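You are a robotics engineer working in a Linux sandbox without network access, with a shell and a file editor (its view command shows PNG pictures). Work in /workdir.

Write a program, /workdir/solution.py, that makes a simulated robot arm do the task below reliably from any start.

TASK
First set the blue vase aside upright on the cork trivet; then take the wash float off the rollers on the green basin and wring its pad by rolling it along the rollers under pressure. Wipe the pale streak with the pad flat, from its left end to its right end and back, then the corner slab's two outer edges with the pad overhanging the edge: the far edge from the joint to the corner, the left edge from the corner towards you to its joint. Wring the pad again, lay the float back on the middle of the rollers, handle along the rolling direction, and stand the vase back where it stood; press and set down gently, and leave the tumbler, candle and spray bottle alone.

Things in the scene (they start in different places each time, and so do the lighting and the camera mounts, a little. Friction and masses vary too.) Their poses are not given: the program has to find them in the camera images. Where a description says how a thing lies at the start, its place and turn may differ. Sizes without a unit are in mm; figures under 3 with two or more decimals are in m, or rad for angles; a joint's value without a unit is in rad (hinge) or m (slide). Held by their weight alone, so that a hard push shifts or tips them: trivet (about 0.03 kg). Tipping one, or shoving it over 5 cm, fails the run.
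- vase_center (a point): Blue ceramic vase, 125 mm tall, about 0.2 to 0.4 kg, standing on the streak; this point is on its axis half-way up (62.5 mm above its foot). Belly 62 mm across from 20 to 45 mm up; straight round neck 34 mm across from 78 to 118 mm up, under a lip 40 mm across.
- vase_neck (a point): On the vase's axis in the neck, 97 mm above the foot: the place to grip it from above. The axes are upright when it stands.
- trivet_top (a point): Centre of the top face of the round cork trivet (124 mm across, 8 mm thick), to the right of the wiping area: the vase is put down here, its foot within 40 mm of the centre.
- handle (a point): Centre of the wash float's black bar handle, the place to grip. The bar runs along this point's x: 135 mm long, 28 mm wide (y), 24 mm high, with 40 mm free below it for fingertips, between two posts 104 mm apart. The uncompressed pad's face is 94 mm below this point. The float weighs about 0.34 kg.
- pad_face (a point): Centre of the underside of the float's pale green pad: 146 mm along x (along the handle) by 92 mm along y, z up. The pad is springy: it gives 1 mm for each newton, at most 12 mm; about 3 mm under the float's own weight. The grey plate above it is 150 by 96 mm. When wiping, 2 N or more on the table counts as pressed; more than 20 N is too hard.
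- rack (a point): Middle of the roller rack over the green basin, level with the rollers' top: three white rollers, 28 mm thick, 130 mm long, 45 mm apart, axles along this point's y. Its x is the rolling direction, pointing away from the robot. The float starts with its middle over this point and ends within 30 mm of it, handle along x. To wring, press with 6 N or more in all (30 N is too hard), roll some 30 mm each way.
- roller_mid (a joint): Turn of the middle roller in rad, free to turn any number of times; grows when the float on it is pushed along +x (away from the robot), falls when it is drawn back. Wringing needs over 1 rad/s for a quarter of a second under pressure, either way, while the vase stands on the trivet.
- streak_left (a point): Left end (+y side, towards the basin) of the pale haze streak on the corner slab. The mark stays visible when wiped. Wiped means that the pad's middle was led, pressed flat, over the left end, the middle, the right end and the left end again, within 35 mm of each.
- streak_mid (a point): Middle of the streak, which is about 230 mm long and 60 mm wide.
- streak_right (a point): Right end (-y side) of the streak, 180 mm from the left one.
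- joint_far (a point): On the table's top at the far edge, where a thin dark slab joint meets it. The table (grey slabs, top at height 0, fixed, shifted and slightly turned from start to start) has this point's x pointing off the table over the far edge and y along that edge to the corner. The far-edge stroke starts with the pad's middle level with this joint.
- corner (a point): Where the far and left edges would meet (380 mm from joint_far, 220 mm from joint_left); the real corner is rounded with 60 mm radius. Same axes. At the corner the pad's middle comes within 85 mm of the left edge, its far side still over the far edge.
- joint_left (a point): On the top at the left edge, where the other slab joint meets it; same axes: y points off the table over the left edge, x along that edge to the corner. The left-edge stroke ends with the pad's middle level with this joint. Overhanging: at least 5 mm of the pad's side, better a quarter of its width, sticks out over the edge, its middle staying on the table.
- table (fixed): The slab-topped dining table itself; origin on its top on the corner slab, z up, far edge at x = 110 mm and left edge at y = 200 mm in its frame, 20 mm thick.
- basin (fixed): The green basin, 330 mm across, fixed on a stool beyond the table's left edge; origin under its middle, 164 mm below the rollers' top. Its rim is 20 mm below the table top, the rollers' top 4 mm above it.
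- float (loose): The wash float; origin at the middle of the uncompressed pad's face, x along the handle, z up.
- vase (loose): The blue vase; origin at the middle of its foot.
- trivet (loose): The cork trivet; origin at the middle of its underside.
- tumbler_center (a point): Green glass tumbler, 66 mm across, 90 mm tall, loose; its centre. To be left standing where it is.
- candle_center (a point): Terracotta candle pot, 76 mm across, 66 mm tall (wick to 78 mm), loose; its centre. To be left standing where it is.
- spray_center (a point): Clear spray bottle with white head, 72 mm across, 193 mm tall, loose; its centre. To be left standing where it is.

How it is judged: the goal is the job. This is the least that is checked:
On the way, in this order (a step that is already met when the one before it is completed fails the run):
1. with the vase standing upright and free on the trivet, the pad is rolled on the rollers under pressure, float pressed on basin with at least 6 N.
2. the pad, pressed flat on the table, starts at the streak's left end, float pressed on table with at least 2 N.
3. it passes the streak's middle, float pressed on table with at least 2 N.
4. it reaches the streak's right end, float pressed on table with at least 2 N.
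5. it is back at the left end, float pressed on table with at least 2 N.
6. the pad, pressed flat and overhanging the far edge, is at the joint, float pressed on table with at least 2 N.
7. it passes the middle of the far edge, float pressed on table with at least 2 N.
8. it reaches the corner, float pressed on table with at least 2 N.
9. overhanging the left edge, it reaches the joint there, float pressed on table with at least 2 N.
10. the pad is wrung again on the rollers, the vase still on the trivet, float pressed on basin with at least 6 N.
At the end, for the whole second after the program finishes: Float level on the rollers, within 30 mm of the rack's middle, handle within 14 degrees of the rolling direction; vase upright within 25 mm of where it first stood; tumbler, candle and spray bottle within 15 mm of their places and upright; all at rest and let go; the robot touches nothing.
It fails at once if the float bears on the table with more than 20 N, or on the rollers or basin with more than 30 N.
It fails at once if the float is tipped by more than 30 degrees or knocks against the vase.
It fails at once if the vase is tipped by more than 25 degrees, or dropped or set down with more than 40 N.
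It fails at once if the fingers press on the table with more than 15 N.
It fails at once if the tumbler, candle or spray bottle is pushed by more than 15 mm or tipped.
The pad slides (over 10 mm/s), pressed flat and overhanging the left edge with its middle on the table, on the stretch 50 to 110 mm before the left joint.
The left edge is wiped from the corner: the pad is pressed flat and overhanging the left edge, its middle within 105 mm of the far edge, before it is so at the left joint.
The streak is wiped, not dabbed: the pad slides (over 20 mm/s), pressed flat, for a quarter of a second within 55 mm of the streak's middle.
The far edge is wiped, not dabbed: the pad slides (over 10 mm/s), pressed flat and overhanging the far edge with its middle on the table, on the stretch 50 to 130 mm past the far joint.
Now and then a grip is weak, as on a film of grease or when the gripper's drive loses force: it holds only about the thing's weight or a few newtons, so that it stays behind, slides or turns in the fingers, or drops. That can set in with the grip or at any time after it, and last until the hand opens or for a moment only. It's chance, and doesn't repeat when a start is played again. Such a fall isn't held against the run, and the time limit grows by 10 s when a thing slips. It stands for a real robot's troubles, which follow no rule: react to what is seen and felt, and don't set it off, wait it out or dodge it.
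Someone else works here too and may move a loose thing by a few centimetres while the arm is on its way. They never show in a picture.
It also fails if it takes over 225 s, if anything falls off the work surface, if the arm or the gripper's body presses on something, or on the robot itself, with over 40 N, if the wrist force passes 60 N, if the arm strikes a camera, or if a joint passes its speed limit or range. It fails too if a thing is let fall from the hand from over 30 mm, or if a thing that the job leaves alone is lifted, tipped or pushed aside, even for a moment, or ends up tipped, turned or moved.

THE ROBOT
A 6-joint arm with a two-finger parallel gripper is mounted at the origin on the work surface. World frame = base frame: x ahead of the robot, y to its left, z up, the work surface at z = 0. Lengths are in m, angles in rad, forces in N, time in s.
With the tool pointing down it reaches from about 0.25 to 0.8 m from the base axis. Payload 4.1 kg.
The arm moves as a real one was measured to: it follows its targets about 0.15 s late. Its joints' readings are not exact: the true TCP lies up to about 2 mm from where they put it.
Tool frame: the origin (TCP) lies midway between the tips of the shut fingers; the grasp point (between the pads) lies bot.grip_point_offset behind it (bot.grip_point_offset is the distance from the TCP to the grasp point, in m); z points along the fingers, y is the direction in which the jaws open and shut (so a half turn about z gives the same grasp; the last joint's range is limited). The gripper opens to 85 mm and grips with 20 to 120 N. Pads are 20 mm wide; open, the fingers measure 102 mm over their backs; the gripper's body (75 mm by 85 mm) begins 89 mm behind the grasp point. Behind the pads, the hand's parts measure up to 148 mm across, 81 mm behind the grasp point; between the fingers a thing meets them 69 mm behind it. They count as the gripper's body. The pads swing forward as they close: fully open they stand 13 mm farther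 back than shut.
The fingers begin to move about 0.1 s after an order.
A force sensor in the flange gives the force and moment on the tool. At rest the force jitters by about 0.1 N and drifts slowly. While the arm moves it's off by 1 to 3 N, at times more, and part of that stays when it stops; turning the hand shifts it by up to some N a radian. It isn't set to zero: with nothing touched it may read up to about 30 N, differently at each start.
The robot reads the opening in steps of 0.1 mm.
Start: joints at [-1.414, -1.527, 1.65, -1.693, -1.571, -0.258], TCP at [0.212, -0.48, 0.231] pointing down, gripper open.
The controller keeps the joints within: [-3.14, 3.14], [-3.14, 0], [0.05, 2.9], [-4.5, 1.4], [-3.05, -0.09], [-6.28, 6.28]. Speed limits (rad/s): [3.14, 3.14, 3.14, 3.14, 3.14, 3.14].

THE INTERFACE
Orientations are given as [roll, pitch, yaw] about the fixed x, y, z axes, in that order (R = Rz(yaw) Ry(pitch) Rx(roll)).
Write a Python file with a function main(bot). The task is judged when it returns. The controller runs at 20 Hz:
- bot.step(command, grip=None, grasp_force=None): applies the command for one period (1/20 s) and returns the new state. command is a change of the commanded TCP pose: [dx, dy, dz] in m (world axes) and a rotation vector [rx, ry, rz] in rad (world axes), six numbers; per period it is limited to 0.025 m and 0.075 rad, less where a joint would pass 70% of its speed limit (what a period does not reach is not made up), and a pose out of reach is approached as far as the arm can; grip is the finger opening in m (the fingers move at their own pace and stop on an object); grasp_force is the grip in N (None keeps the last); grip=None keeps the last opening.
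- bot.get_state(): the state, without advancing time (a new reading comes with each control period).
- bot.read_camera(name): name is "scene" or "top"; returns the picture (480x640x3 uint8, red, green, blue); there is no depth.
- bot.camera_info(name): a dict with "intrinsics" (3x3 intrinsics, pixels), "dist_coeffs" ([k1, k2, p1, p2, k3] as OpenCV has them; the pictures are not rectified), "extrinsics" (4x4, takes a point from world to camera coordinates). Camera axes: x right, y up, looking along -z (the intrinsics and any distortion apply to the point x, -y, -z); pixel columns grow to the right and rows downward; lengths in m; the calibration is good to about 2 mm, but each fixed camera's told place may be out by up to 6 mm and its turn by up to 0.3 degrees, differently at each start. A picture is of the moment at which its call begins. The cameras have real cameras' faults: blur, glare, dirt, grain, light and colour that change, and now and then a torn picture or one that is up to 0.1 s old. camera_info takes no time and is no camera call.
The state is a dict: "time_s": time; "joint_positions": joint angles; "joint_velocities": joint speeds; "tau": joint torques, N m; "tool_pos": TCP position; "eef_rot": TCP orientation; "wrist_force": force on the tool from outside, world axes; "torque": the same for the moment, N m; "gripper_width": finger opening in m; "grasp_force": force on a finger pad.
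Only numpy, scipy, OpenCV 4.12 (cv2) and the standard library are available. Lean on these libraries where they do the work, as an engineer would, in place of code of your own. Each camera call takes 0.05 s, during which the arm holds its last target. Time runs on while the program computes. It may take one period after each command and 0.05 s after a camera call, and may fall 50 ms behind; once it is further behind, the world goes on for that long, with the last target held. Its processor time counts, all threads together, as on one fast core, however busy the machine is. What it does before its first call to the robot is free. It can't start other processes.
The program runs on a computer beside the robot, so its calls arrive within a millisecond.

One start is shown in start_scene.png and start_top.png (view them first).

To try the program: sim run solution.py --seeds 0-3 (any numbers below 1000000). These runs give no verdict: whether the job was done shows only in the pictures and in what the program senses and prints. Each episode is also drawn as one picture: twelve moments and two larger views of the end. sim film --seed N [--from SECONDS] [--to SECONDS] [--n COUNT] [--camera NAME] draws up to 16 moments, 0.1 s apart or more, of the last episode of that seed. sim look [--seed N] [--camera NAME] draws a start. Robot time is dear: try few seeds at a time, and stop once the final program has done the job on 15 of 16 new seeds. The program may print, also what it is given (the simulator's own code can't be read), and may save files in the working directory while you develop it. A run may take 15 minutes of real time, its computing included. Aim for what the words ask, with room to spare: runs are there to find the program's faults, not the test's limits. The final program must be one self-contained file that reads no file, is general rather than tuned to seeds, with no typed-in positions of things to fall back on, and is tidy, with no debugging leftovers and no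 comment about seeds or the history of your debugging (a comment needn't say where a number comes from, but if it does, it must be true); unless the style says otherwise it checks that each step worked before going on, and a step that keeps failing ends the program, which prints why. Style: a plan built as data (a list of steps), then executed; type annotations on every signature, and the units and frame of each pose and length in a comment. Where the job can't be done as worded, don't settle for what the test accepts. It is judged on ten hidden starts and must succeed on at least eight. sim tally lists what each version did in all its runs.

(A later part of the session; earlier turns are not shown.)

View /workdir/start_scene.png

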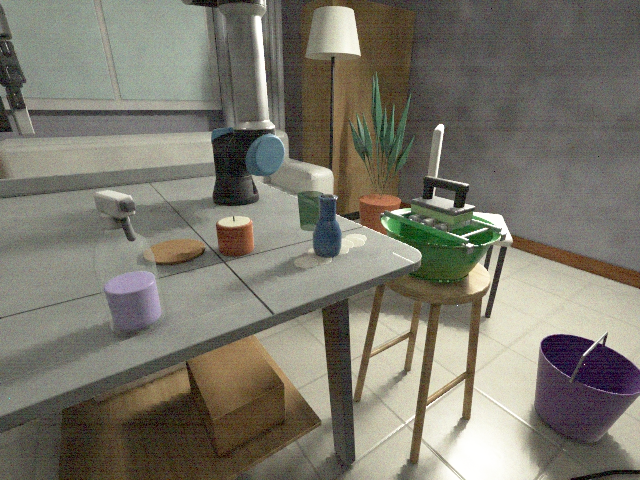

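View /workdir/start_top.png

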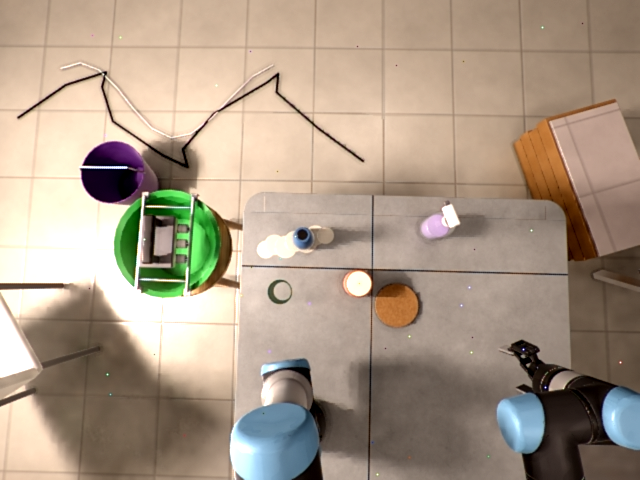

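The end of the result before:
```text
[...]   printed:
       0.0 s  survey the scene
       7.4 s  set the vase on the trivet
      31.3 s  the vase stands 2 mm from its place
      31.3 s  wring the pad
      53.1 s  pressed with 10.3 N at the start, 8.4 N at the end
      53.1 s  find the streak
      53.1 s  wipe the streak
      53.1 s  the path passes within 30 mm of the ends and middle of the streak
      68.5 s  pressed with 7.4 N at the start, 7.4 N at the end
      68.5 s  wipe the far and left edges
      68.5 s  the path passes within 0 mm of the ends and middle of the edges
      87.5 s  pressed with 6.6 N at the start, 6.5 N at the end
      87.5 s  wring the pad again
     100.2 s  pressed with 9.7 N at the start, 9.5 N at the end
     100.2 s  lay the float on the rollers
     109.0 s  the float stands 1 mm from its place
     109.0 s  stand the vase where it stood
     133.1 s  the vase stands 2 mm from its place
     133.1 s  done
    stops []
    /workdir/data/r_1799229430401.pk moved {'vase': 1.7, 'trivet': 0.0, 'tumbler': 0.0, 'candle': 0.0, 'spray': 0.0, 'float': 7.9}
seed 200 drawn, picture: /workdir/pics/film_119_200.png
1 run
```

```bash
cd /workdir/dev && python3 plot.py -1 52 72 && python3 - <<'E'
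from rl import *
D=load('-1');L=D['log'];P=D['poses'];T=P['table']
print('ends',to_local(T,to_world(P['streak'],[[0,.09],[0,0],[0,-.09]])).round(3),'tumbler',to_local(T,P['tumbler'][:2]),'rack',to_local(T,P['rack'][:2]))
for r in L[(L[:,0]>57)&(L[:,0]<68)][::10]: print(round(r[0],1),to_local(T,r[1:3]).round(3),round(r[3],4),round(r[4]-T[3],2),r[7].round(1))
E
```

View /tmp/p.png

```text
ends [[-0.078  0.242]
 [-0.091  0.153]
 [-0.105  0.064]] tumbler [-0.15149956 -0.02003625] rack [-0.04282093  0.41084738]
57.1 [-0.055  0.224] 0.0939 -0.02 5.8
57.6 [-0.055  0.224] 0.0931 -0.02 6.3
58.1 [-0.055  0.224] 0.0839 -0.02 5.8
58.6 [-0.055  0.224] 0.0742 -0.02 5.4
59.1 [-0.055  0.224] 0.068 -0.02 11.5
59.6 [-0.055  0.224] 0.0682 -0.02 11.0
60.1 [-0.055  0.224] 0.0681 -0.02 11.4
60.6 [-0.055  0.224] 0.0661 -0.02 13.0
61.1 [-0.055  0.223] 0.0662 -0.02 12.8
61.6 [-0.065  0.194] 0.0662 -0.02 12.5
62.1 [-0.074  0.161] 0.0662 -0.02 12.6
62.6 [-0.088  0.129] 0.0662 -0.03 13.0
63.1 [-0.098  0.096] 0.0662 -0.15 13.3
63.6 [-0.102  0.07 ] 0.0662 -0.15 12.5
64.1 [-0.1   0.08] 0.0661 -0.15 12.7
64.6 [-0.094  0.114] 0.0661 -0.12 12.4
65.1 [-0.079  0.145] 0.0661 -0.02 12.6
65.6 [-0.07   0.179] 0.0661 -0.02 12.5
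66.1 [-0.06   0.212] 0.0661 -0.02 12.8
66.6 [-0.054  0.223] 0.0661 -0.02 12.7
67.1 [-0.054  0.223] 0.0696 -0.02 9.0
67.6 [-0.055  0.224] 0.0914 -0.02 5.2
```

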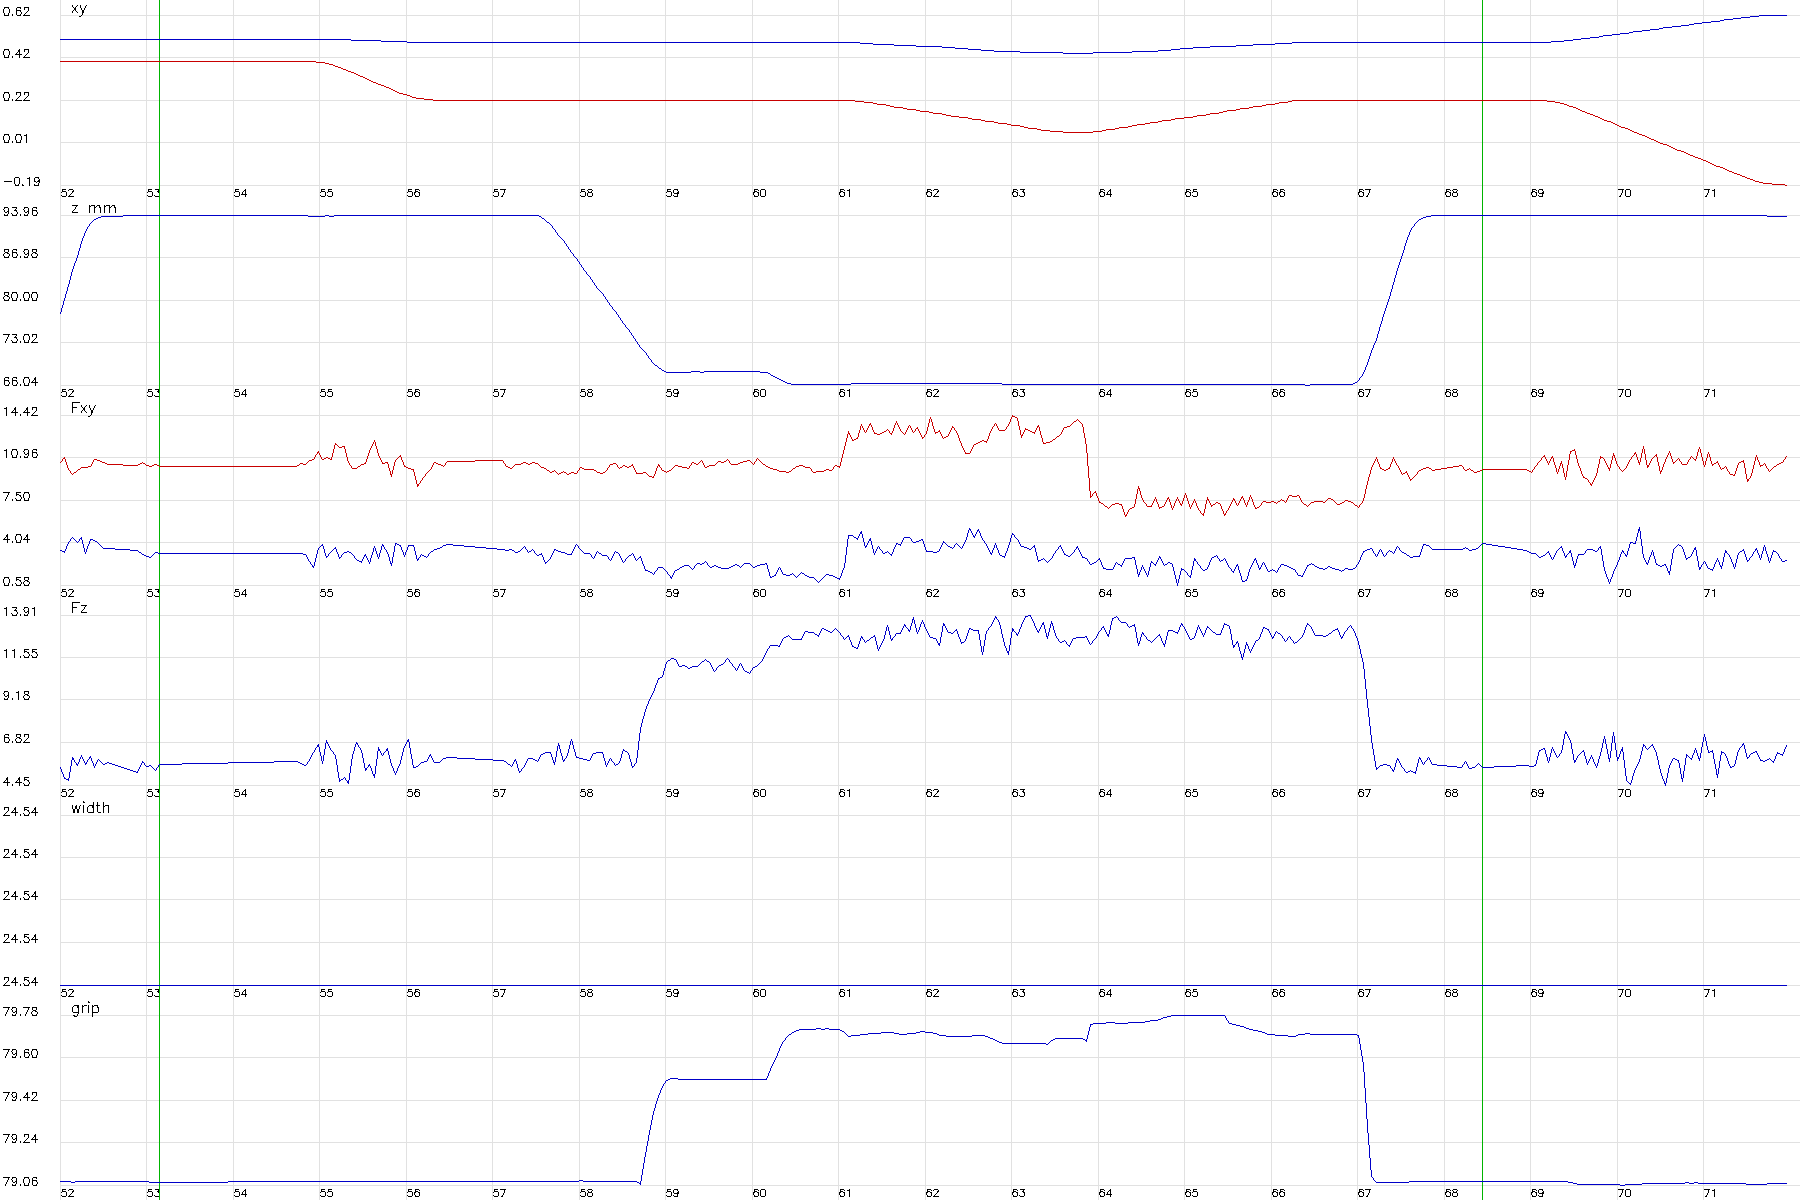

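```bash
cd /workdir && PYTHONPATH=dev python3 - <<'E'
from ed import R
R('''    early = (side > LEFT_EDGE + 0.001) & (middle[..., 0] < LEFT_JOINT + 0.055)
    inside = inset(table, poses)
''','''    inside = inset(table, poses)
    early = (side > LEFT_EDGE + 0.001) & (inside > -0.005) & (middle[..., 0] < LEFT_JOINT + 0.055)
''')
E
awk 'length>100{print FNR": "length}' solution.py; cd dev; python3 - <<'E'
from rl import *
D=load('-1');P=[s for s in D['shots'] if s['by']=='find_streak'][0]['poses'];P['streak']=D['poses']['streak']
class FB: grip_point_offset=.0188
j=Job.__new__(Job);j.poses=P;j.bot=FB();j.misses={};j.report=print
print(to_local(P['table'],j.streak_strokes()[0][:16:2,:2]).round(3))
E
cd ..; sim run solution.py --seeds 204-209
```

```text
the path passes within 20 mm of the ends and middle of the streak
[[-0.079  0.222]
 [-0.08   0.217]
 [-0.081  0.207]
 [-0.083  0.198]
 [-0.084  0.188]
 [-0.086  0.178]
 [-0.087  0.168]
 [-0.089  0.158]]
seed 204: ran (129.68 s, 7.63 s of it while the program computed)
  peaks (forces smoothed over 0.04 s; joint_speed as a share of its limit): {'wrist_N': 6.91, 'joint_speed': 0.41}
  printed:
       0.0 s  survey the scene
       7.1 s  set the vase on the trivet
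      29.9 s  the vase stands 4 mm from its place
      29.9 s  wring the pad
      51.0 s  pressed with 10.2 N at the start, 9.4 N at the end
      51.0 s  find the streak
      51.0 s  wipe the streak
      51.0 s  the path passes within 0 mm of the ends and middle of the streak
      67.5 s  pressed with 7.8 N at the start, 8.2 N at the end
      67.5 s  wipe the far and left edges
      67.5 s  the path passes within 0 mm of the ends and middle of the edges
      85.0 s  pressed with 8.1 N at the start, 7.1 N at the end
      85.0 s  wring the pad again
      96.3 s  pressed with 9.7 N at the start, 10.1 N at the end
      96.3 s  lay the float on the rollers
     105.1 s  the float stands 3 mm from its place
     105.1 s  stand the vase where it stood
     127.7 s  the vase stands 4 mm from its place
     127.7 s  done
seed 205: ran (136.59 s, 8.14 s of it while the program computed)
  peaks (forces smoothed over 0.04 s; joint_speed as a share of its limit): {'wrist_N': 6.83, 'joint_speed': 0.39}; upsets: ['trivet was moved 21 mm at 22.1 s']
  printed:
       0.0 s  survey the scene
       7.2 s  set the vase on the trivet
      24.3 s  the trivet has been moved by 21 mm
      33.6 s  the vase stands 4 mm from its place
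      33.6 s  wring the pad
      54.7 s  pressed with 9.8 N at the start, 9.4 N at the end
      54.7 s  find the streak
      54.7 s  wipe the streak
      54.7 s  the path passes within 8 mm of the ends and middle of the streak
      70.6 s  pressed with 7.7 N at the start, 8.3 N at the end
      70.6 s  wipe the far and left edges
      70.6 s  the path passes within 0 mm of the ends and middle of the edges
      89.2 s  pressed with 7.0 N at the start, 6.2 N at the end
      89.2 s  wring the pad again
     101.5 s  pressed with 9.3 N at the start, 9.4 N at the end
     101.5 s  lay the float on the rollers
     110.3 s  the float stands 3 mm from its place
     110.3 s  stand the vase where it stood
     134.6 s  the vase stands 4 mm from its place
     134.6 s  done
seed 206: ran (135.98 s, 7.98 s of it while the program computed)
  peaks (forces smoothed over 0.04 s; joint_speed as a share of its limit): {'wrist_N': 6.63, 'joint_speed': 0.48}; upsets: ['trivet was moved 22 mm at 21.0 s']
  printed:
       0.0 s  survey the scene
       7.2 s  set the vase on the trivet
      22.8 s  the trivet has been moved by 22 mm
      32.6 s  the vase stands 4 mm from its place
      32.6 s  wring the pad
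      53.2 s  pressed with 10.4 N at the start, 9.8 N at the end
      53.2 s  find the streak
      53.2 s  wipe the streak
      53.2 s  the path passes within 0 mm of the ends and middle of the streak
      69.6 s  pressed with 7.2 N at the start, 8.0 N at the end
      69.6 s  wipe the far and left edges
      69.6 s  the path passes within 0 mm of the ends and middle of the edges
      88.8 s  pressed with 7.5 N at the start, 7.8 N at the end
      88.8 s  wring the pad again
     101.0 s  pressed with 9.5 N at the start, 9.7 N at the end
     101.0 s  lay the float on the rollers
     109.8 s  the float stands 2 mm from its place
     109.8 s  stand the vase where it stood
     134.0 s  the vase stands 3 mm from its place
     134.0 s  done
seed 207: ran (130.92 s, 7.67 s of it while the program computed)
  peaks (forces smoothed over 0.04 s; joint_speed as a share of its limit): {'wrist_N': 6.91, 'joint_speed': 0.37}; upsets: ['trivet was moved 16 mm at 4.1 s']
  printed:
       0.0 s  survey the scene
       7.0 s  set the vase on the trivet
      12.1 s  the trivet has been moved by 16 mm
      29.9 s  the vase stands 2 mm from its place
      29.9 s  wring the pad
      50.7 s  pressed with 9.1 N at the start, 9.9 N at the end
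      50.7 s  find the streak
      50.7 s  wipe the streak
      50.7 s  the path passes within 15 mm of the ends and middle of the streak
      65.9 s  pressed with 7.8 N at the start, 6.4 N at the end
      65.9 s  wipe the far and left edges
      65.9 s  the path passes within 0 mm of the ends and middle of the edges
      84.1 s  pressed with 7.2 N at the start, 6.1 N at the end
      84.1 s  wring the pad again
      96.7 s  pressed with 9.1 N at the start, 9.9 N at the end
      96.7 s  lay the float on the rollers
     105.5 s  the float stands 2 mm from its place
     105.5 s  stand the vase where it stood
     129.0 s  the vase stands 2 mm from its place
     129.0 s  done
seed 208: ran (127.05 s, 8.15 s of it while the program computed)
  peaks (forces smoothed over 0.04 s; joint_speed as a share of its limit): {'wrist_N': 6.98, 'joint_speed': 0.36}
  printed:
       0.0 s  survey the scene
       7.4 s  set the vase on the trivet
      28.1 s  the vase stands 2 mm from its place
      28.1 s  wring the pad
      49.6 s  pressed with 9.1 N at the start, 9.8 N at the end
      49.6 s  find the streak
      49.6 s  wipe the streak
      49.6 s  the path passes within 18 mm of the ends and middle of the streak
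      66.4 s  pressed with 7.4 N at the start, 7.5 N at the end
      66.4 s  wipe the far and left edges
      66.4 s  the path passes within 5 mm of the ends and middle of the edges
      83.9 s  pressed with 7.5 N at the start, 6.5 N at the end
      83.9 s  wring the pad again
      95.5 s  pressed with 9.3 N at the start, 10.0 N at the end
      95.5 s  lay the float on the rollers
     104.4 s  the float stands 2 mm from its place
     104.4 s  stand the vase where it stood
     125.1 s  the vase stands 0 mm from its place
     125.1 s  done
seed 209: ran (130.61 s, 8.31 s of it while the program computed)
  peaks (forces smoothed over 0.04 s; joint_speed as a share of its limit): {'wrist_N': 6.56, 'joint_speed': 0.39}
  printed:
       0.0 s  survey the scene
       7.2 s  set the vase on the trivet
      30.2 s  the vase stands 3 mm from its place
      30.2 s  wring the pad
      51.9 s  pressed with 10.4 N at the start, 9.5 N at the end
      51.9 s  find the streak
      51.9 s  wipe the streak
      51.9 s  the path passes within 21 mm of the ends and middle of the streak
      68.0 s  pressed with 7.1 N at the start, 7.9 N at the end
      68.0 s  wipe the far and left edges
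      68.0 s  the path passes within 0 mm of the ends and middle of the edges
      85.8 s  pressed with 7.3 N at the start, 7.3 N at the end
      85.8 s  wring the pad again
      97.9 s  pressed with 9.6 N at the start, 9.8 N at the end
      97.9 s  lay the float on the rollers
     106.6 s  the float stands 4 mm from its place
     106.6 s  stand the vase where it stood
     128.6 s  the vase stands 2 mm from its place
     128.6 s  done
seed 204 drawn, picture: /workdir/pics/film_125_204.png
seed 205 drawn, picture: /workdir/pics/film_125_205.png
seed 206 drawn, picture: /workdir/pics/film_125_206.png
seed 207 drawn, picture: /workdir/pics/film_125_207.png
seed 208 drawn, picture: /workdir/pics/film_125_208.png
seed 209 drawn, picture: /workdir/pics/film_125_209.png
6 run
```

View /workdir/pics/film_125_209.png

View /workdir/pics/film_125_208.png

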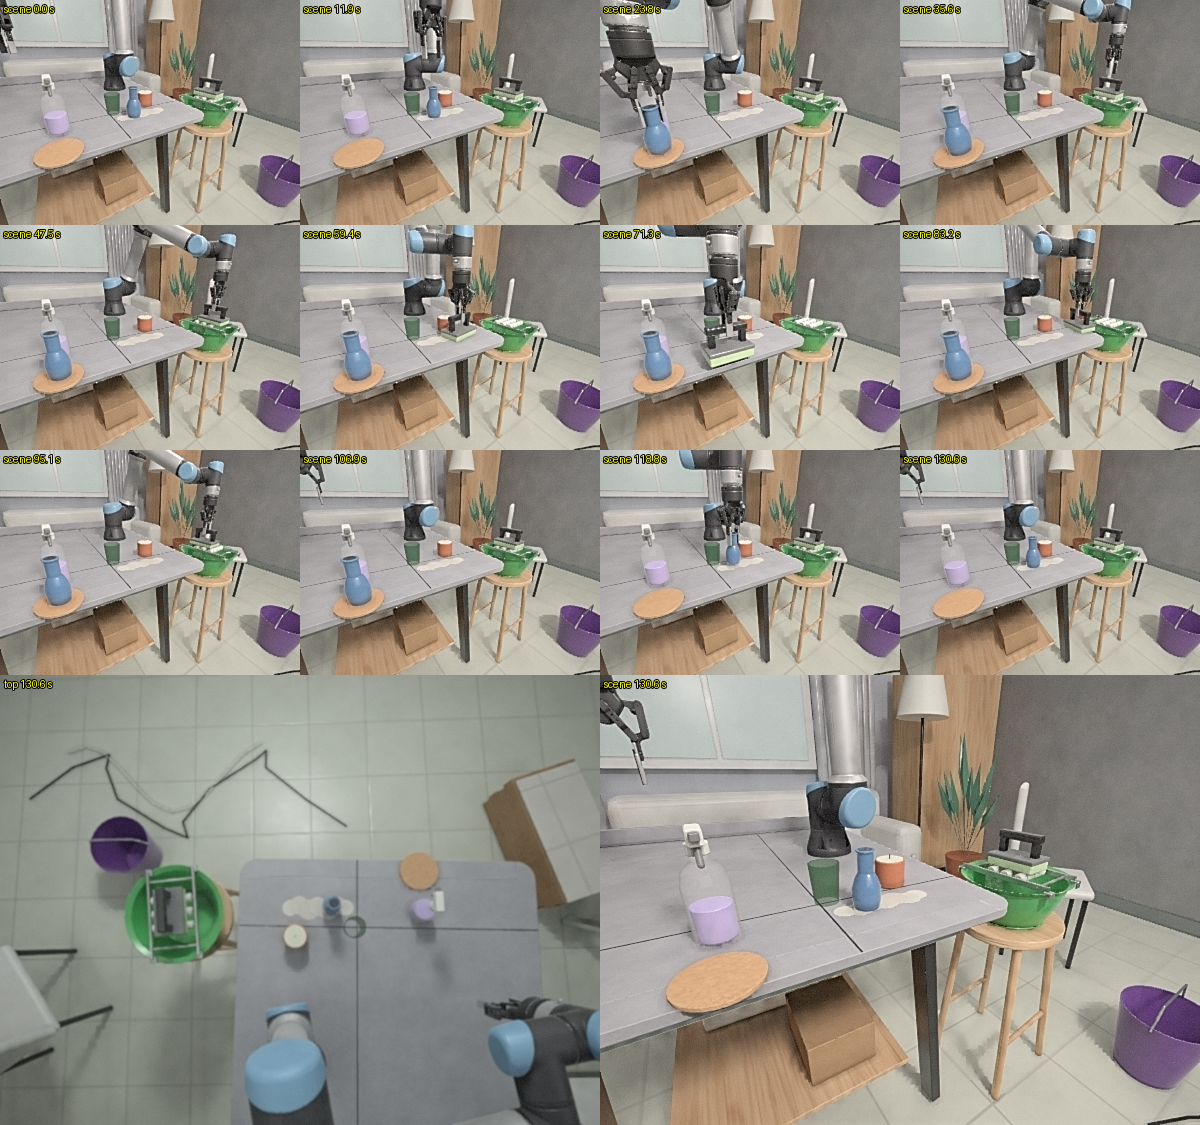

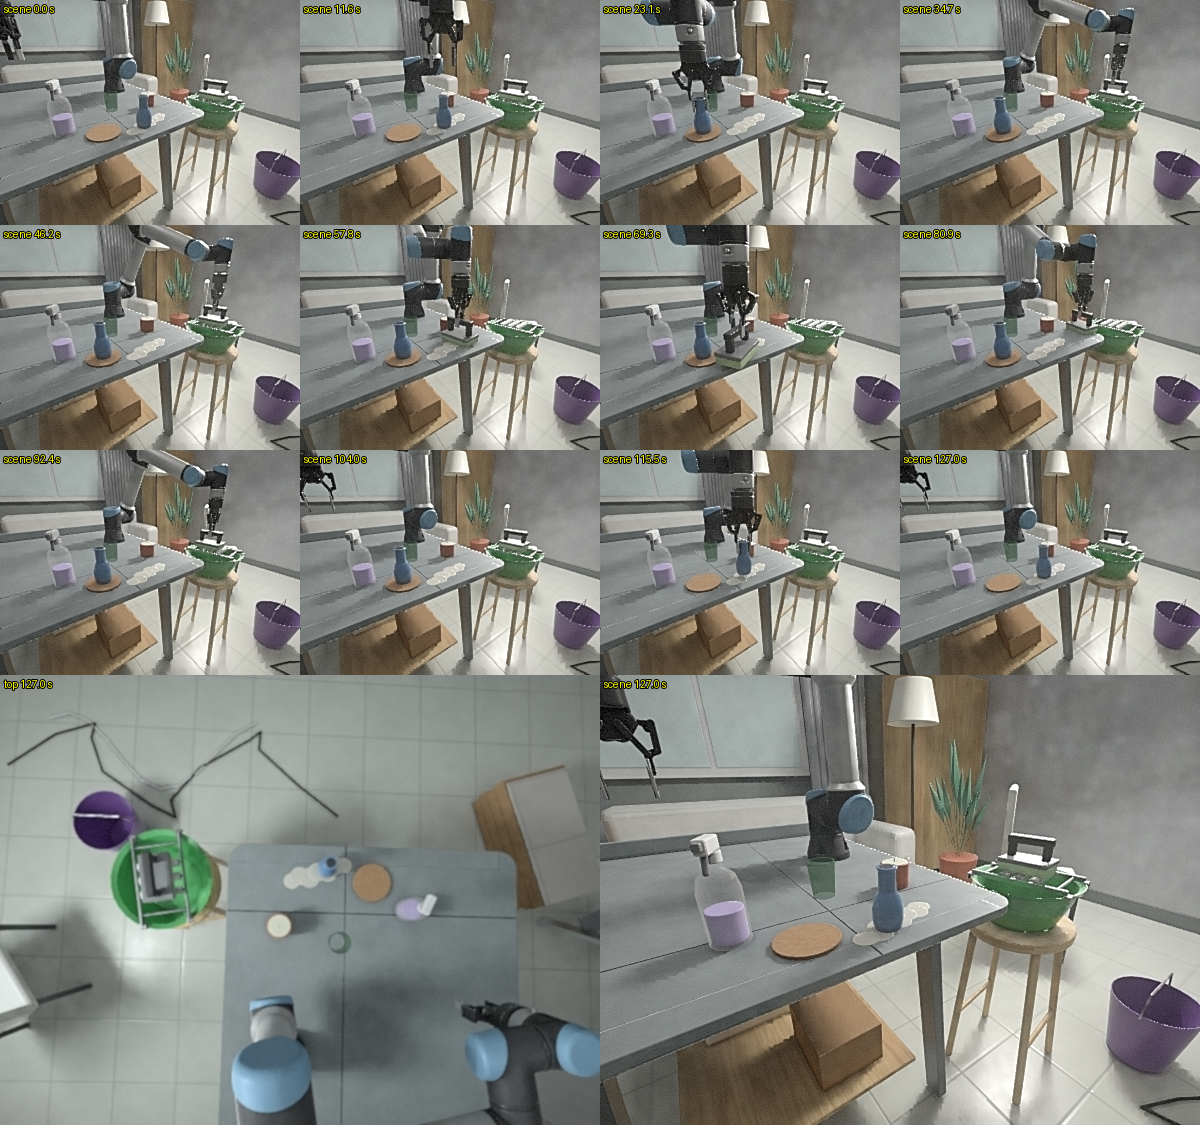

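```bash
cd /workdir && sim run solution.py --seeds 210-214 | grep -v -E " s  (survey|set the|wring|find|wipe|lay|stand)"
```

```text
seed 210: ran (129.15 s, 8.05 s of it while the program computed)
  peaks (forces smoothed over 0.04 s; joint_speed as a share of its limit): {'wrist_N': 7.25, 'joint_speed': 0.39}; upsets: ['trivet was moved 23 mm at 18.8 s']
  printed:
      20.8 s  the trivet has been moved by 23 mm
      30.2 s  the vase stands 3 mm from its place
      51.6 s  pressed with 9.0 N at the start, 9.5 N at the end
      51.6 s  the path passes within 28 mm of the ends and middle of the streak
      68.2 s  pressed with 7.2 N at the start, 7.9 N at the end
      68.2 s  the path passes within 0 mm of the ends and middle of the edges
      85.8 s  pressed with 7.9 N at the start, 6.3 N at the end
      97.2 s  pressed with 10.1 N at the start, 7.9 N at the end
     105.5 s  the float stands 3 mm from its place
     127.2 s  the vase stands 2 mm from its place
     127.2 s  done
seed 211: ran (137.25 s, 7.85 s of it while the program computed)
  peaks (forces smoothed over 0.04 s; joint_speed as a share of its limit): {'wrist_N': 6.59, 'joint_speed': 0.38}; upsets: ['trivet was moved 22 mm at 21.8 s']
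  printed:
      23.9 s  the trivet has been moved by 22 mm
      32.8 s  the vase stands 4 mm from its place
      54.1 s  pressed with 8.9 N at the start, 9.2 N at the end
      54.1 s  the path passes within 20 mm of the ends and middle of the streak
      71.2 s  pressed with 7.6 N at the start, 7.1 N at the end
      71.2 s  the path passes within 0 mm of the ends and middle of the edges
      89.2 s  pressed with 7.6 N at the start, 6.5 N at the end
     101.8 s  pressed with 9.8 N at the start, 10.6 N at the end
     110.5 s  the float stands 5 mm from its place
     135.3 s  the vase stands 4 mm from its place
     135.3 s  done
seed 212: ran (134.09 s, 8.09 s of it while the program computed)
  peaks (forces smoothed over 0.04 s; joint_speed as a share of its limit): {'wrist_N': 6.63, 'joint_speed': 0.39}
  printed:
      31.0 s  the vase stands 2 mm from its place
      52.1 s  pressed with 9.8 N at the start, 9.5 N at the end
      52.1 s  the path passes within 0 mm of the ends and middle of the streak
      68.3 s  pressed with 7.6 N at the start, 8.0 N at the end
      68.3 s  the path passes within 0 mm of the ends and middle of the edges
      87.4 s  pressed with 6.8 N at the start, 7.0 N at the end
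      99.4 s  pressed with 9.6 N at the start, 9.5 N at the end
     108.1 s  the float stands 3 mm from its place
     132.1 s  the vase stands 2 mm from its place
     132.1 s  done
seed 213: ran (135.46 s, 8.01 s of it while the program computed)
  peaks (forces smoothed over 0.04 s; joint_speed as a share of its limit): {'wrist_N': 6.85, 'joint_speed': 0.41}
  printed:
      31.4 s  the vase stands 5 mm from its place
      52.5 s  pressed with 9.2 N at the start, 10.0 N at the end
      52.5 s  the path passes within 8 mm of the ends and middle of the streak
      68.9 s  pressed with 8.1 N at the start, 7.7 N at the end
      68.9 s  the path passes within 0 mm of the ends and middle of the edges
      88.3 s  pressed with 7.2 N at the start, 6.7 N at the end
     100.7 s  pressed with 10.7 N at the start, 11.3 N at the end
     109.5 s  the float stands 1 mm from its place
     133.5 s  the vase stands 4 mm from its place
     133.5 s  done
seed 214: ran (132.87 s, 8.52 s of it while the program computed)
  peaks (forces smoothed over 0.04 s; joint_speed as a share of its limit): {'wrist_N': 7.07, 'joint_speed': 0.4}; upsets: ['trivet was moved 24 mm at 19.8 s']
  printed:
      22.1 s  the trivet has been moved by 23 mm
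      31.4 s  the vase stands 4 mm from its place
      52.6 s  pressed with 10.0 N at the start, 9.6 N at the end
      52.6 s  the path passes within 0 mm of the ends and middle of the streak
      68.9 s  pressed with 7.4 N at the start, 7.2 N at the end
      68.9 s  the path passes within 2 mm of the ends and middle of the edges
      87.1 s  pressed with 7.2 N at the start, 7.9 N at the end
      98.8 s  pressed with 9.5 N at the start, 10.7 N at the end
     107.5 s  the float stands 3 mm from its place
     130.9 s  the vase stands 4 mm from its place
     130.9 s  done
seed 210 drawn, picture: /workdir/pics/film_130_210.png
seed 211 drawn, picture: /workdir/pics/film_130_211.png
seed 212 drawn, picture: /workdir/pics/film_130_212.png
seed 213 drawn, picture: /workdir/pics/film_130_213.png
seed 214 drawn, picture: /workdir/pics/film_130_214.png
5 run
```

```bash
cd /workdir && sim run solution.py --seeds 215-219 | grep -v -E " s  (survey|set the|wring|find|wipe|lay|stand)"; sim tally | tail -4
```

View /workdir/pics/film_130_210.png

```text
seed 215: ran (131.35 s, 8.4 s of it while the program computed)
  peaks (forces smoothed over 0.04 s; joint_speed as a share of its limit): {'wrist_N': 7.44, 'joint_speed': 0.37}; upsets: ['trivet was moved 25 mm at 19.0 s']
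  printed:
      22.7 s  the trivet has been moved by 25 mm
      31.8 s  the vase stands 3 mm from its place
      52.5 s  pressed with 9.9 N at the start, 10.8 N at the end
      52.5 s  the path passes within 0 mm of the ends and middle of the streak
      69.1 s  pressed with 7.0 N at the start, 6.4 N at the end
      69.1 s  the path passes within 0 mm of the ends and middle of the edges
      87.0 s  pressed with 7.2 N at the start, 7.9 N at the end
      99.2 s  pressed with 9.8 N at the start, 9.1 N at the end
     107.6 s  the float stands 1 mm from its place
     129.4 s  the vase stands 2 mm from its place
     129.4 s  done
seed 216: ran (131.66 s, 7.71 s of it while the program computed)
  peaks (forces smoothed over 0.04 s; joint_speed as a share of its limit): {'wrist_N': 6.92, 'joint_speed': 0.37}; upsets: ['trivet was moved 17 mm at 19.7 s']
  printed:
      22.3 s  the trivet has been moved by 18 mm
      31.4 s  the vase stands 3 mm from its place
      52.1 s  pressed with 9.5 N at the start, 10.6 N at the end
      52.1 s  the path passes within 0 mm of the ends and middle of the streak
      67.5 s  pressed with 6.9 N at the start, 7.4 N at the end
      67.5 s  the path passes within 0 mm of the ends and middle of the edges
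      85.7 s  pressed with 7.1 N at the start, 6.9 N at the end
      97.6 s  pressed with 9.5 N at the start, 8.9 N at the end
     106.4 s  the float stands 2 mm from its place
     129.7 s  the vase stands 2 mm from its place
     129.7 s  done
seed 217: ran (129.12 s, 7.42 s of it while the program computed)
  peaks (forces smoothed over 0.04 s; joint_speed as a share of its limit): {'wrist_N': 6.99, 'joint_speed': 0.38}
  printed:
      29.3 s  the vase stands 4 mm from its place
      50.0 s  pressed with 9.3 N at the start, 9.6 N at the end
      50.0 s  the path passes within 0 mm of the ends and middle of the streak
      66.0 s  pressed with 7.2 N at the start, 8.2 N at the end
      66.0 s  the path passes within 0 mm of the ends and middle of the edges
      83.9 s  pressed with 7.5 N at the start, 7.4 N at the end
      96.0 s  pressed with 9.7 N at the start, 9.7 N at the end
     104.8 s  the float stands 1 mm from its place
     127.2 s  the vase stands 3 mm from its place
     127.2 s  done
seed 218: ran (136.03 s, 8.13 s of it while the program computed)
  peaks (forces smoothed over 0.04 s; joint_speed as a share of its limit): {'wrist_N': 6.95, 'joint_speed': 0.4}; upsets: ['trivet was moved 30 mm at 21.4 s']
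  printed:
      23.9 s  the trivet has been moved by 30 mm
      33.2 s  the vase stands 4 mm from its place
      54.7 s  pressed with 9.7 N at the start, 9.6 N at the end
      54.7 s  the path passes within 11 mm of the ends and middle of the streak
      70.2 s  pressed with 7.5 N at the start, 7.6 N at the end
      70.2 s  the path passes within 0 mm of the ends and middle of the edges
      88.7 s  pressed with 7.0 N at the start, 8.1 N at the end
     100.2 s  pressed with 9.3 N at the start, 8.9 N at the end
     109.0 s  the float stands 2 mm from its place
     134.1 s  the vase stands 3 mm from its place
     134.1 s  done
seed 219: ran (131.67 s, 8.32 s of it while the program computed)
  peaks (forces smoothed over 0.04 s; joint_speed as a share of its limit): {'wrist_N': 6.66, 'joint_speed': 0.4}; upsets: ['trivet was moved 19 mm at 18.3 s']
  printed:
      20.8 s  the trivet has been moved by 19 mm
      30.2 s  the vase stands 3 mm from its place
      51.9 s  pressed with 8.7 N at the start, 9.3 N at the end
      51.9 s  the path passes within 0 mm of the ends and middle of the streak
      68.1 s  pressed with 7.6 N at the start, 7.3 N at the end
      68.1 s  the path passes within 0 mm of the ends and middle of the edges
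      86.3 s  pressed with 7.2 N at the start, 7.8 N at the end
      98.9 s  pressed with 10.1 N at the start, 9.0 N at the end
     107.8 s  the float stands 3 mm from its place
     129.7 s  the vase stands 4 mm from its place
     129.7 s  done
seed 215 drawn, picture: /workdir/pics/film_135_215.png
seed 216 drawn, picture: /workdir/pics/film_135_216.png
seed 217 drawn, picture: /workdir/pics/film_135_217.png
seed 218 drawn, picture: /workdir/pics/film_135_218.png
seed 219 drawn, picture: /workdir/pics/film_135_219.png
5 run
version 12, solution.py: 4 runs, on seeds 200-203; peak wrist force 7 N, highest fall 0 mm, largest shift of a thing to be left alone 3 mm
version 13, dev/short.py: 2 runs, on seeds 200-201; peak wrist force 5 N, highest fall 0 mm, largest shift of a thing to be left alone 461 mm
version 14, dev/wrap.py: 1 runs, on seeds 200; peak wrist force 6 N, highest fall 0 mm, largest shift of a thing to be left alone 2 mm
version 15, solution.py as it stands: 16 runs, on seeds 204-219; peak wrist force 7 N, highest fall 0 mm, largest shift of a thing to be left alone 4 mm
```

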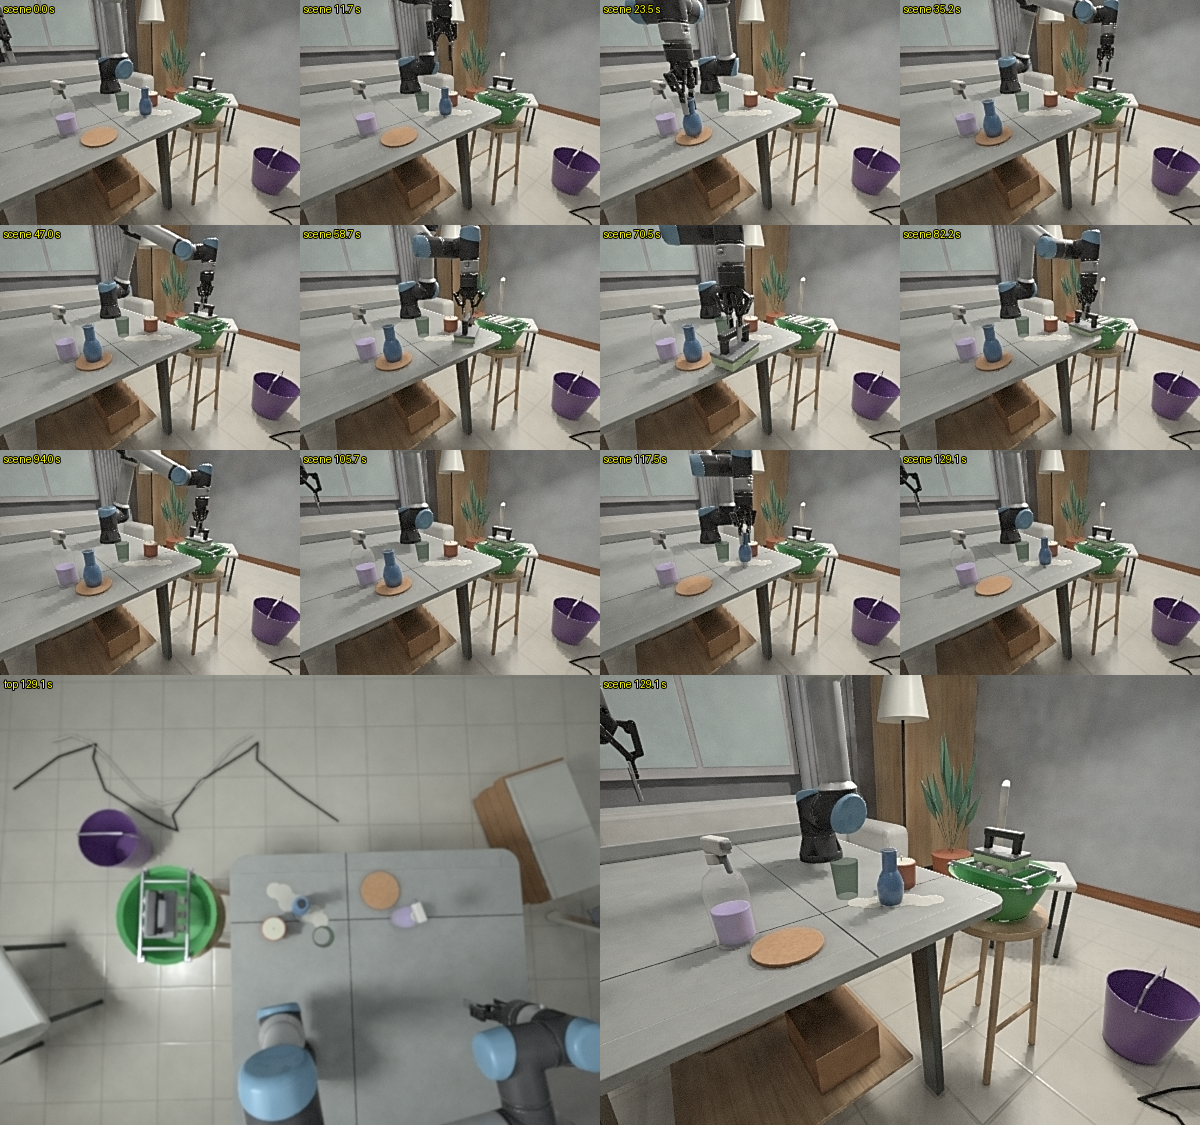

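```bash
cd /workdir && python3 - <<'E'
import cv2,glob,numpy as np
t=[]
for s in range(204,220):
    im=cv2.imread(sorted(glob.glob(f'pics/film_1[23]*_{s}.png'))[-1])
    a=np.vstack([im[50:190,0:260],im[500:640,900:1160]]);b=cv2.resize(im[790:1010,90:470],None,fx=280/220,fy=280/220)[:280,:460]
    x=np.hstack([a,b]);cv2.putText(x,str(s),(270,25),0,.8,(0,0,255),2);t.append(x)
cv2.imwrite('/tmp/m.png',np.vstack([np.hstack(t[i:i+3] if len(t[i:i+3])==3 else t[i:]+[t[0]*0]*2) for i in range(0,16,3)]))
E
wc -l solution.py
```

View /tmp/m.png

```text
1094 solution.py
```

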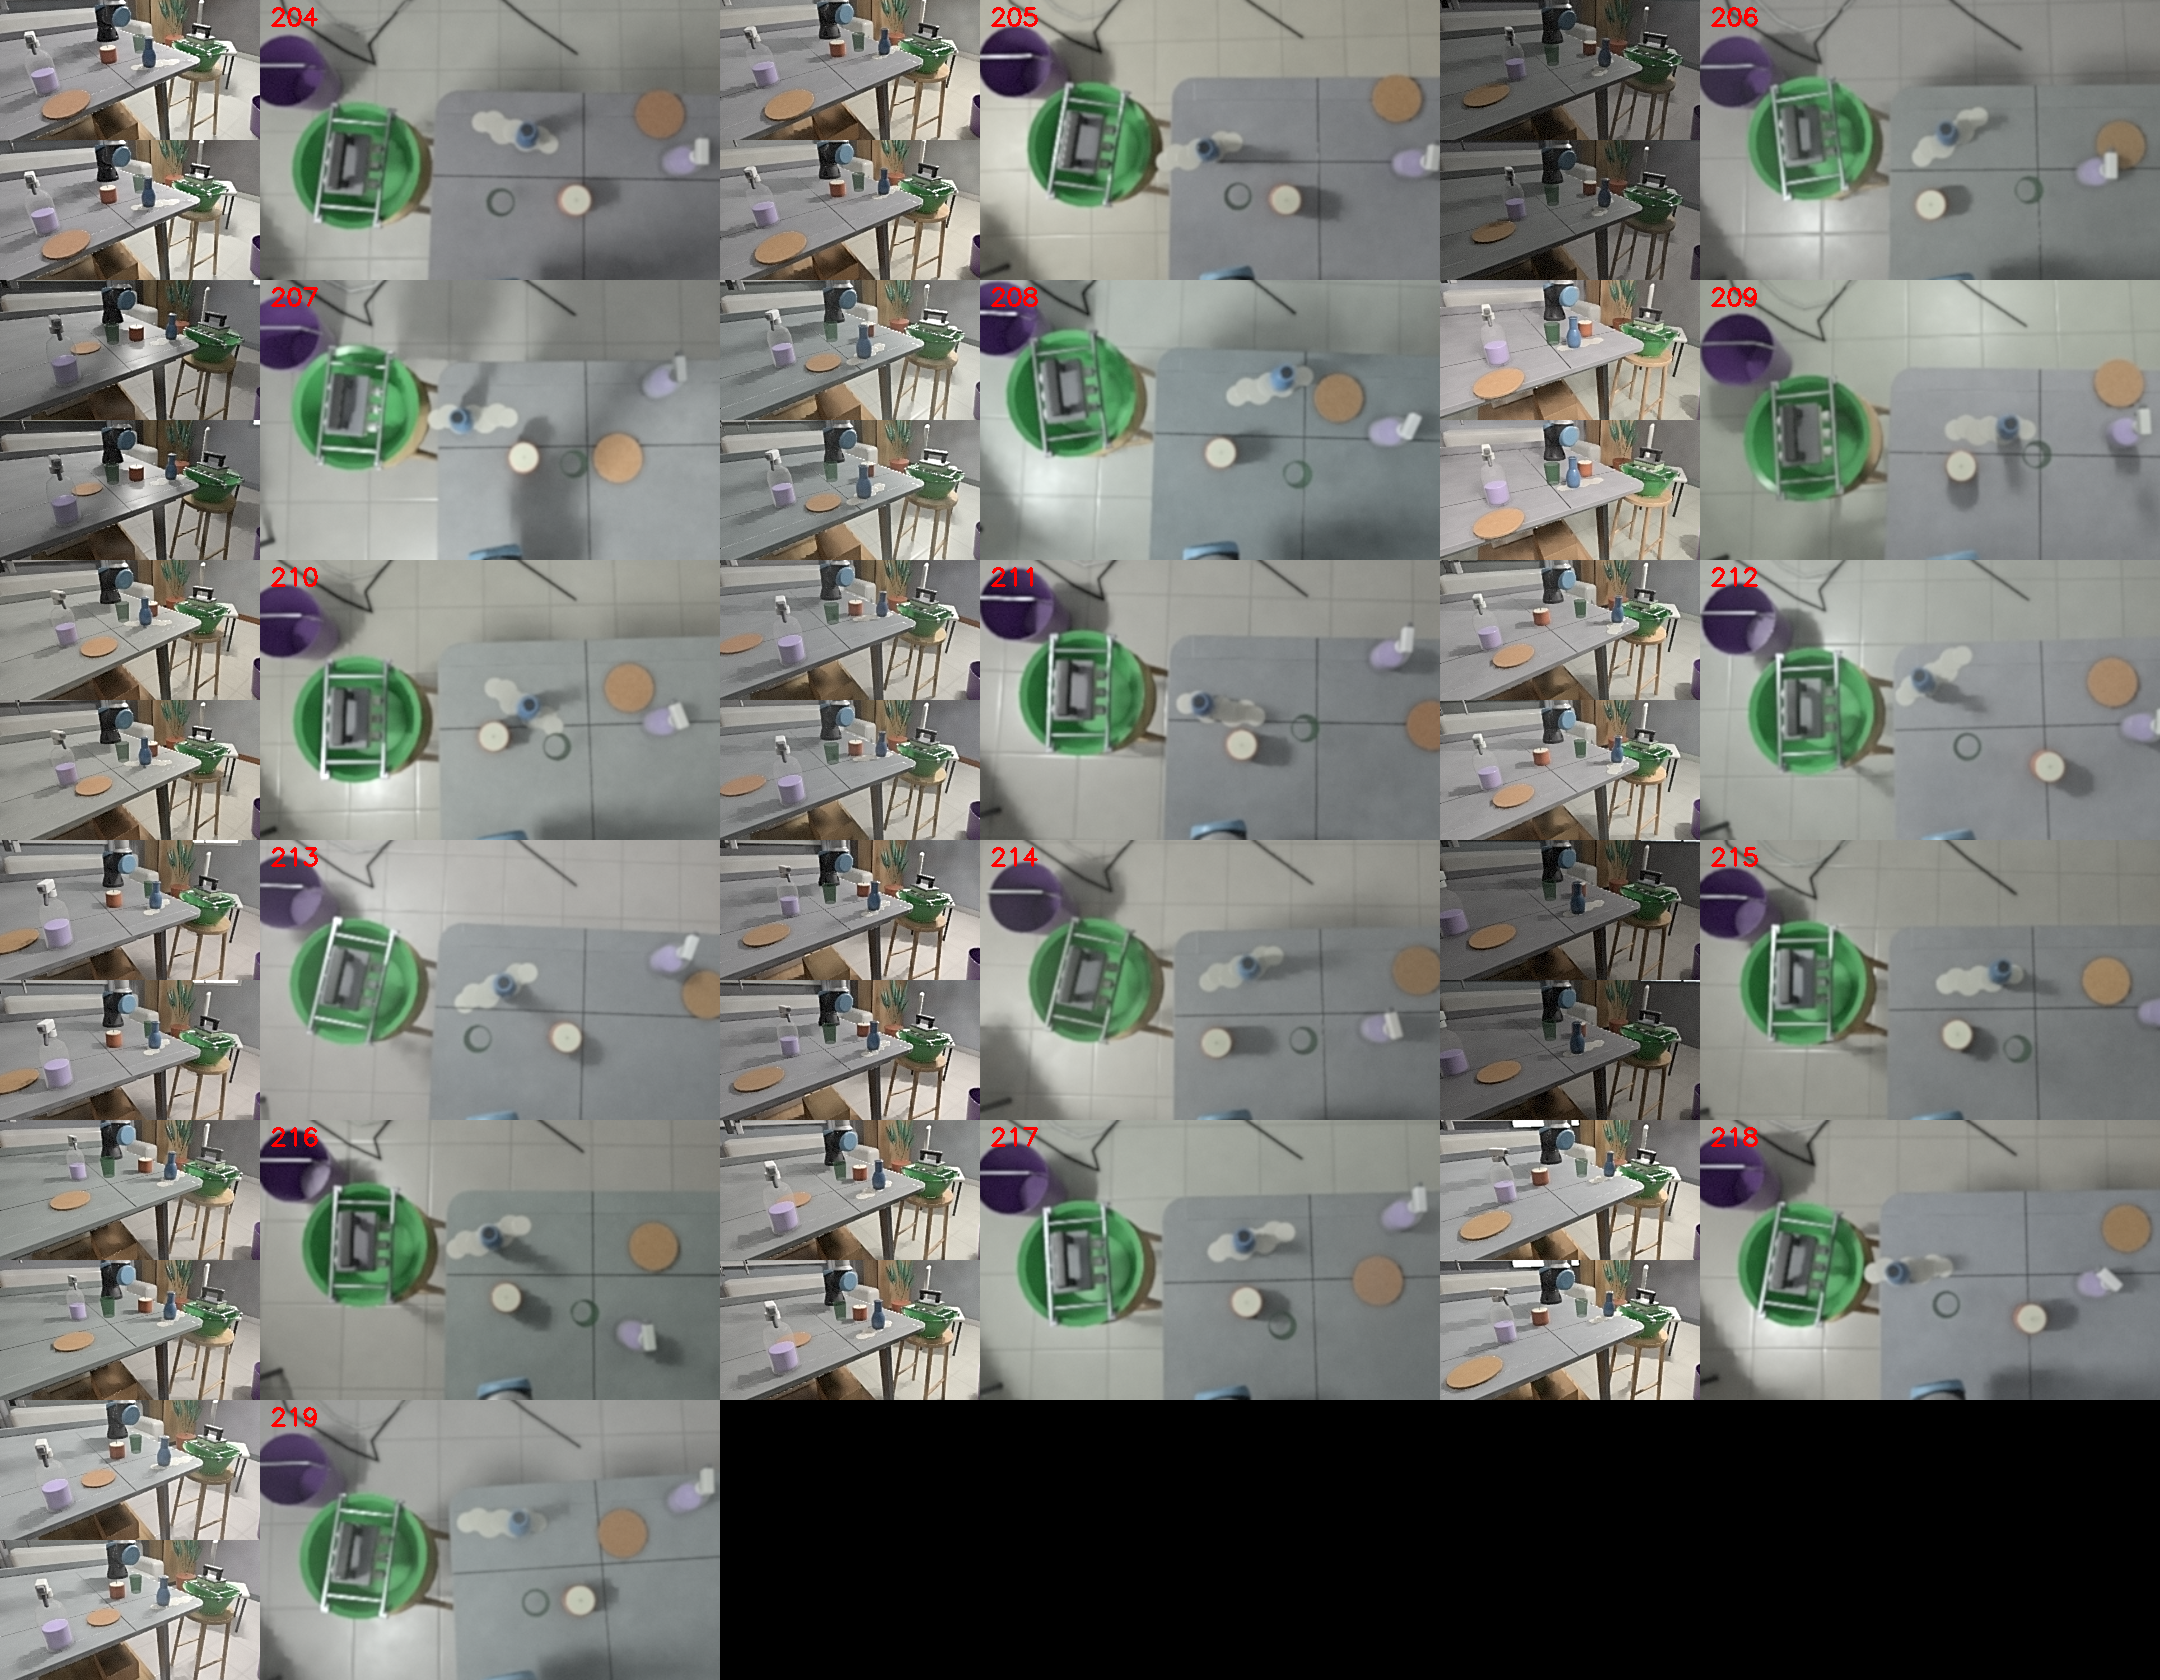

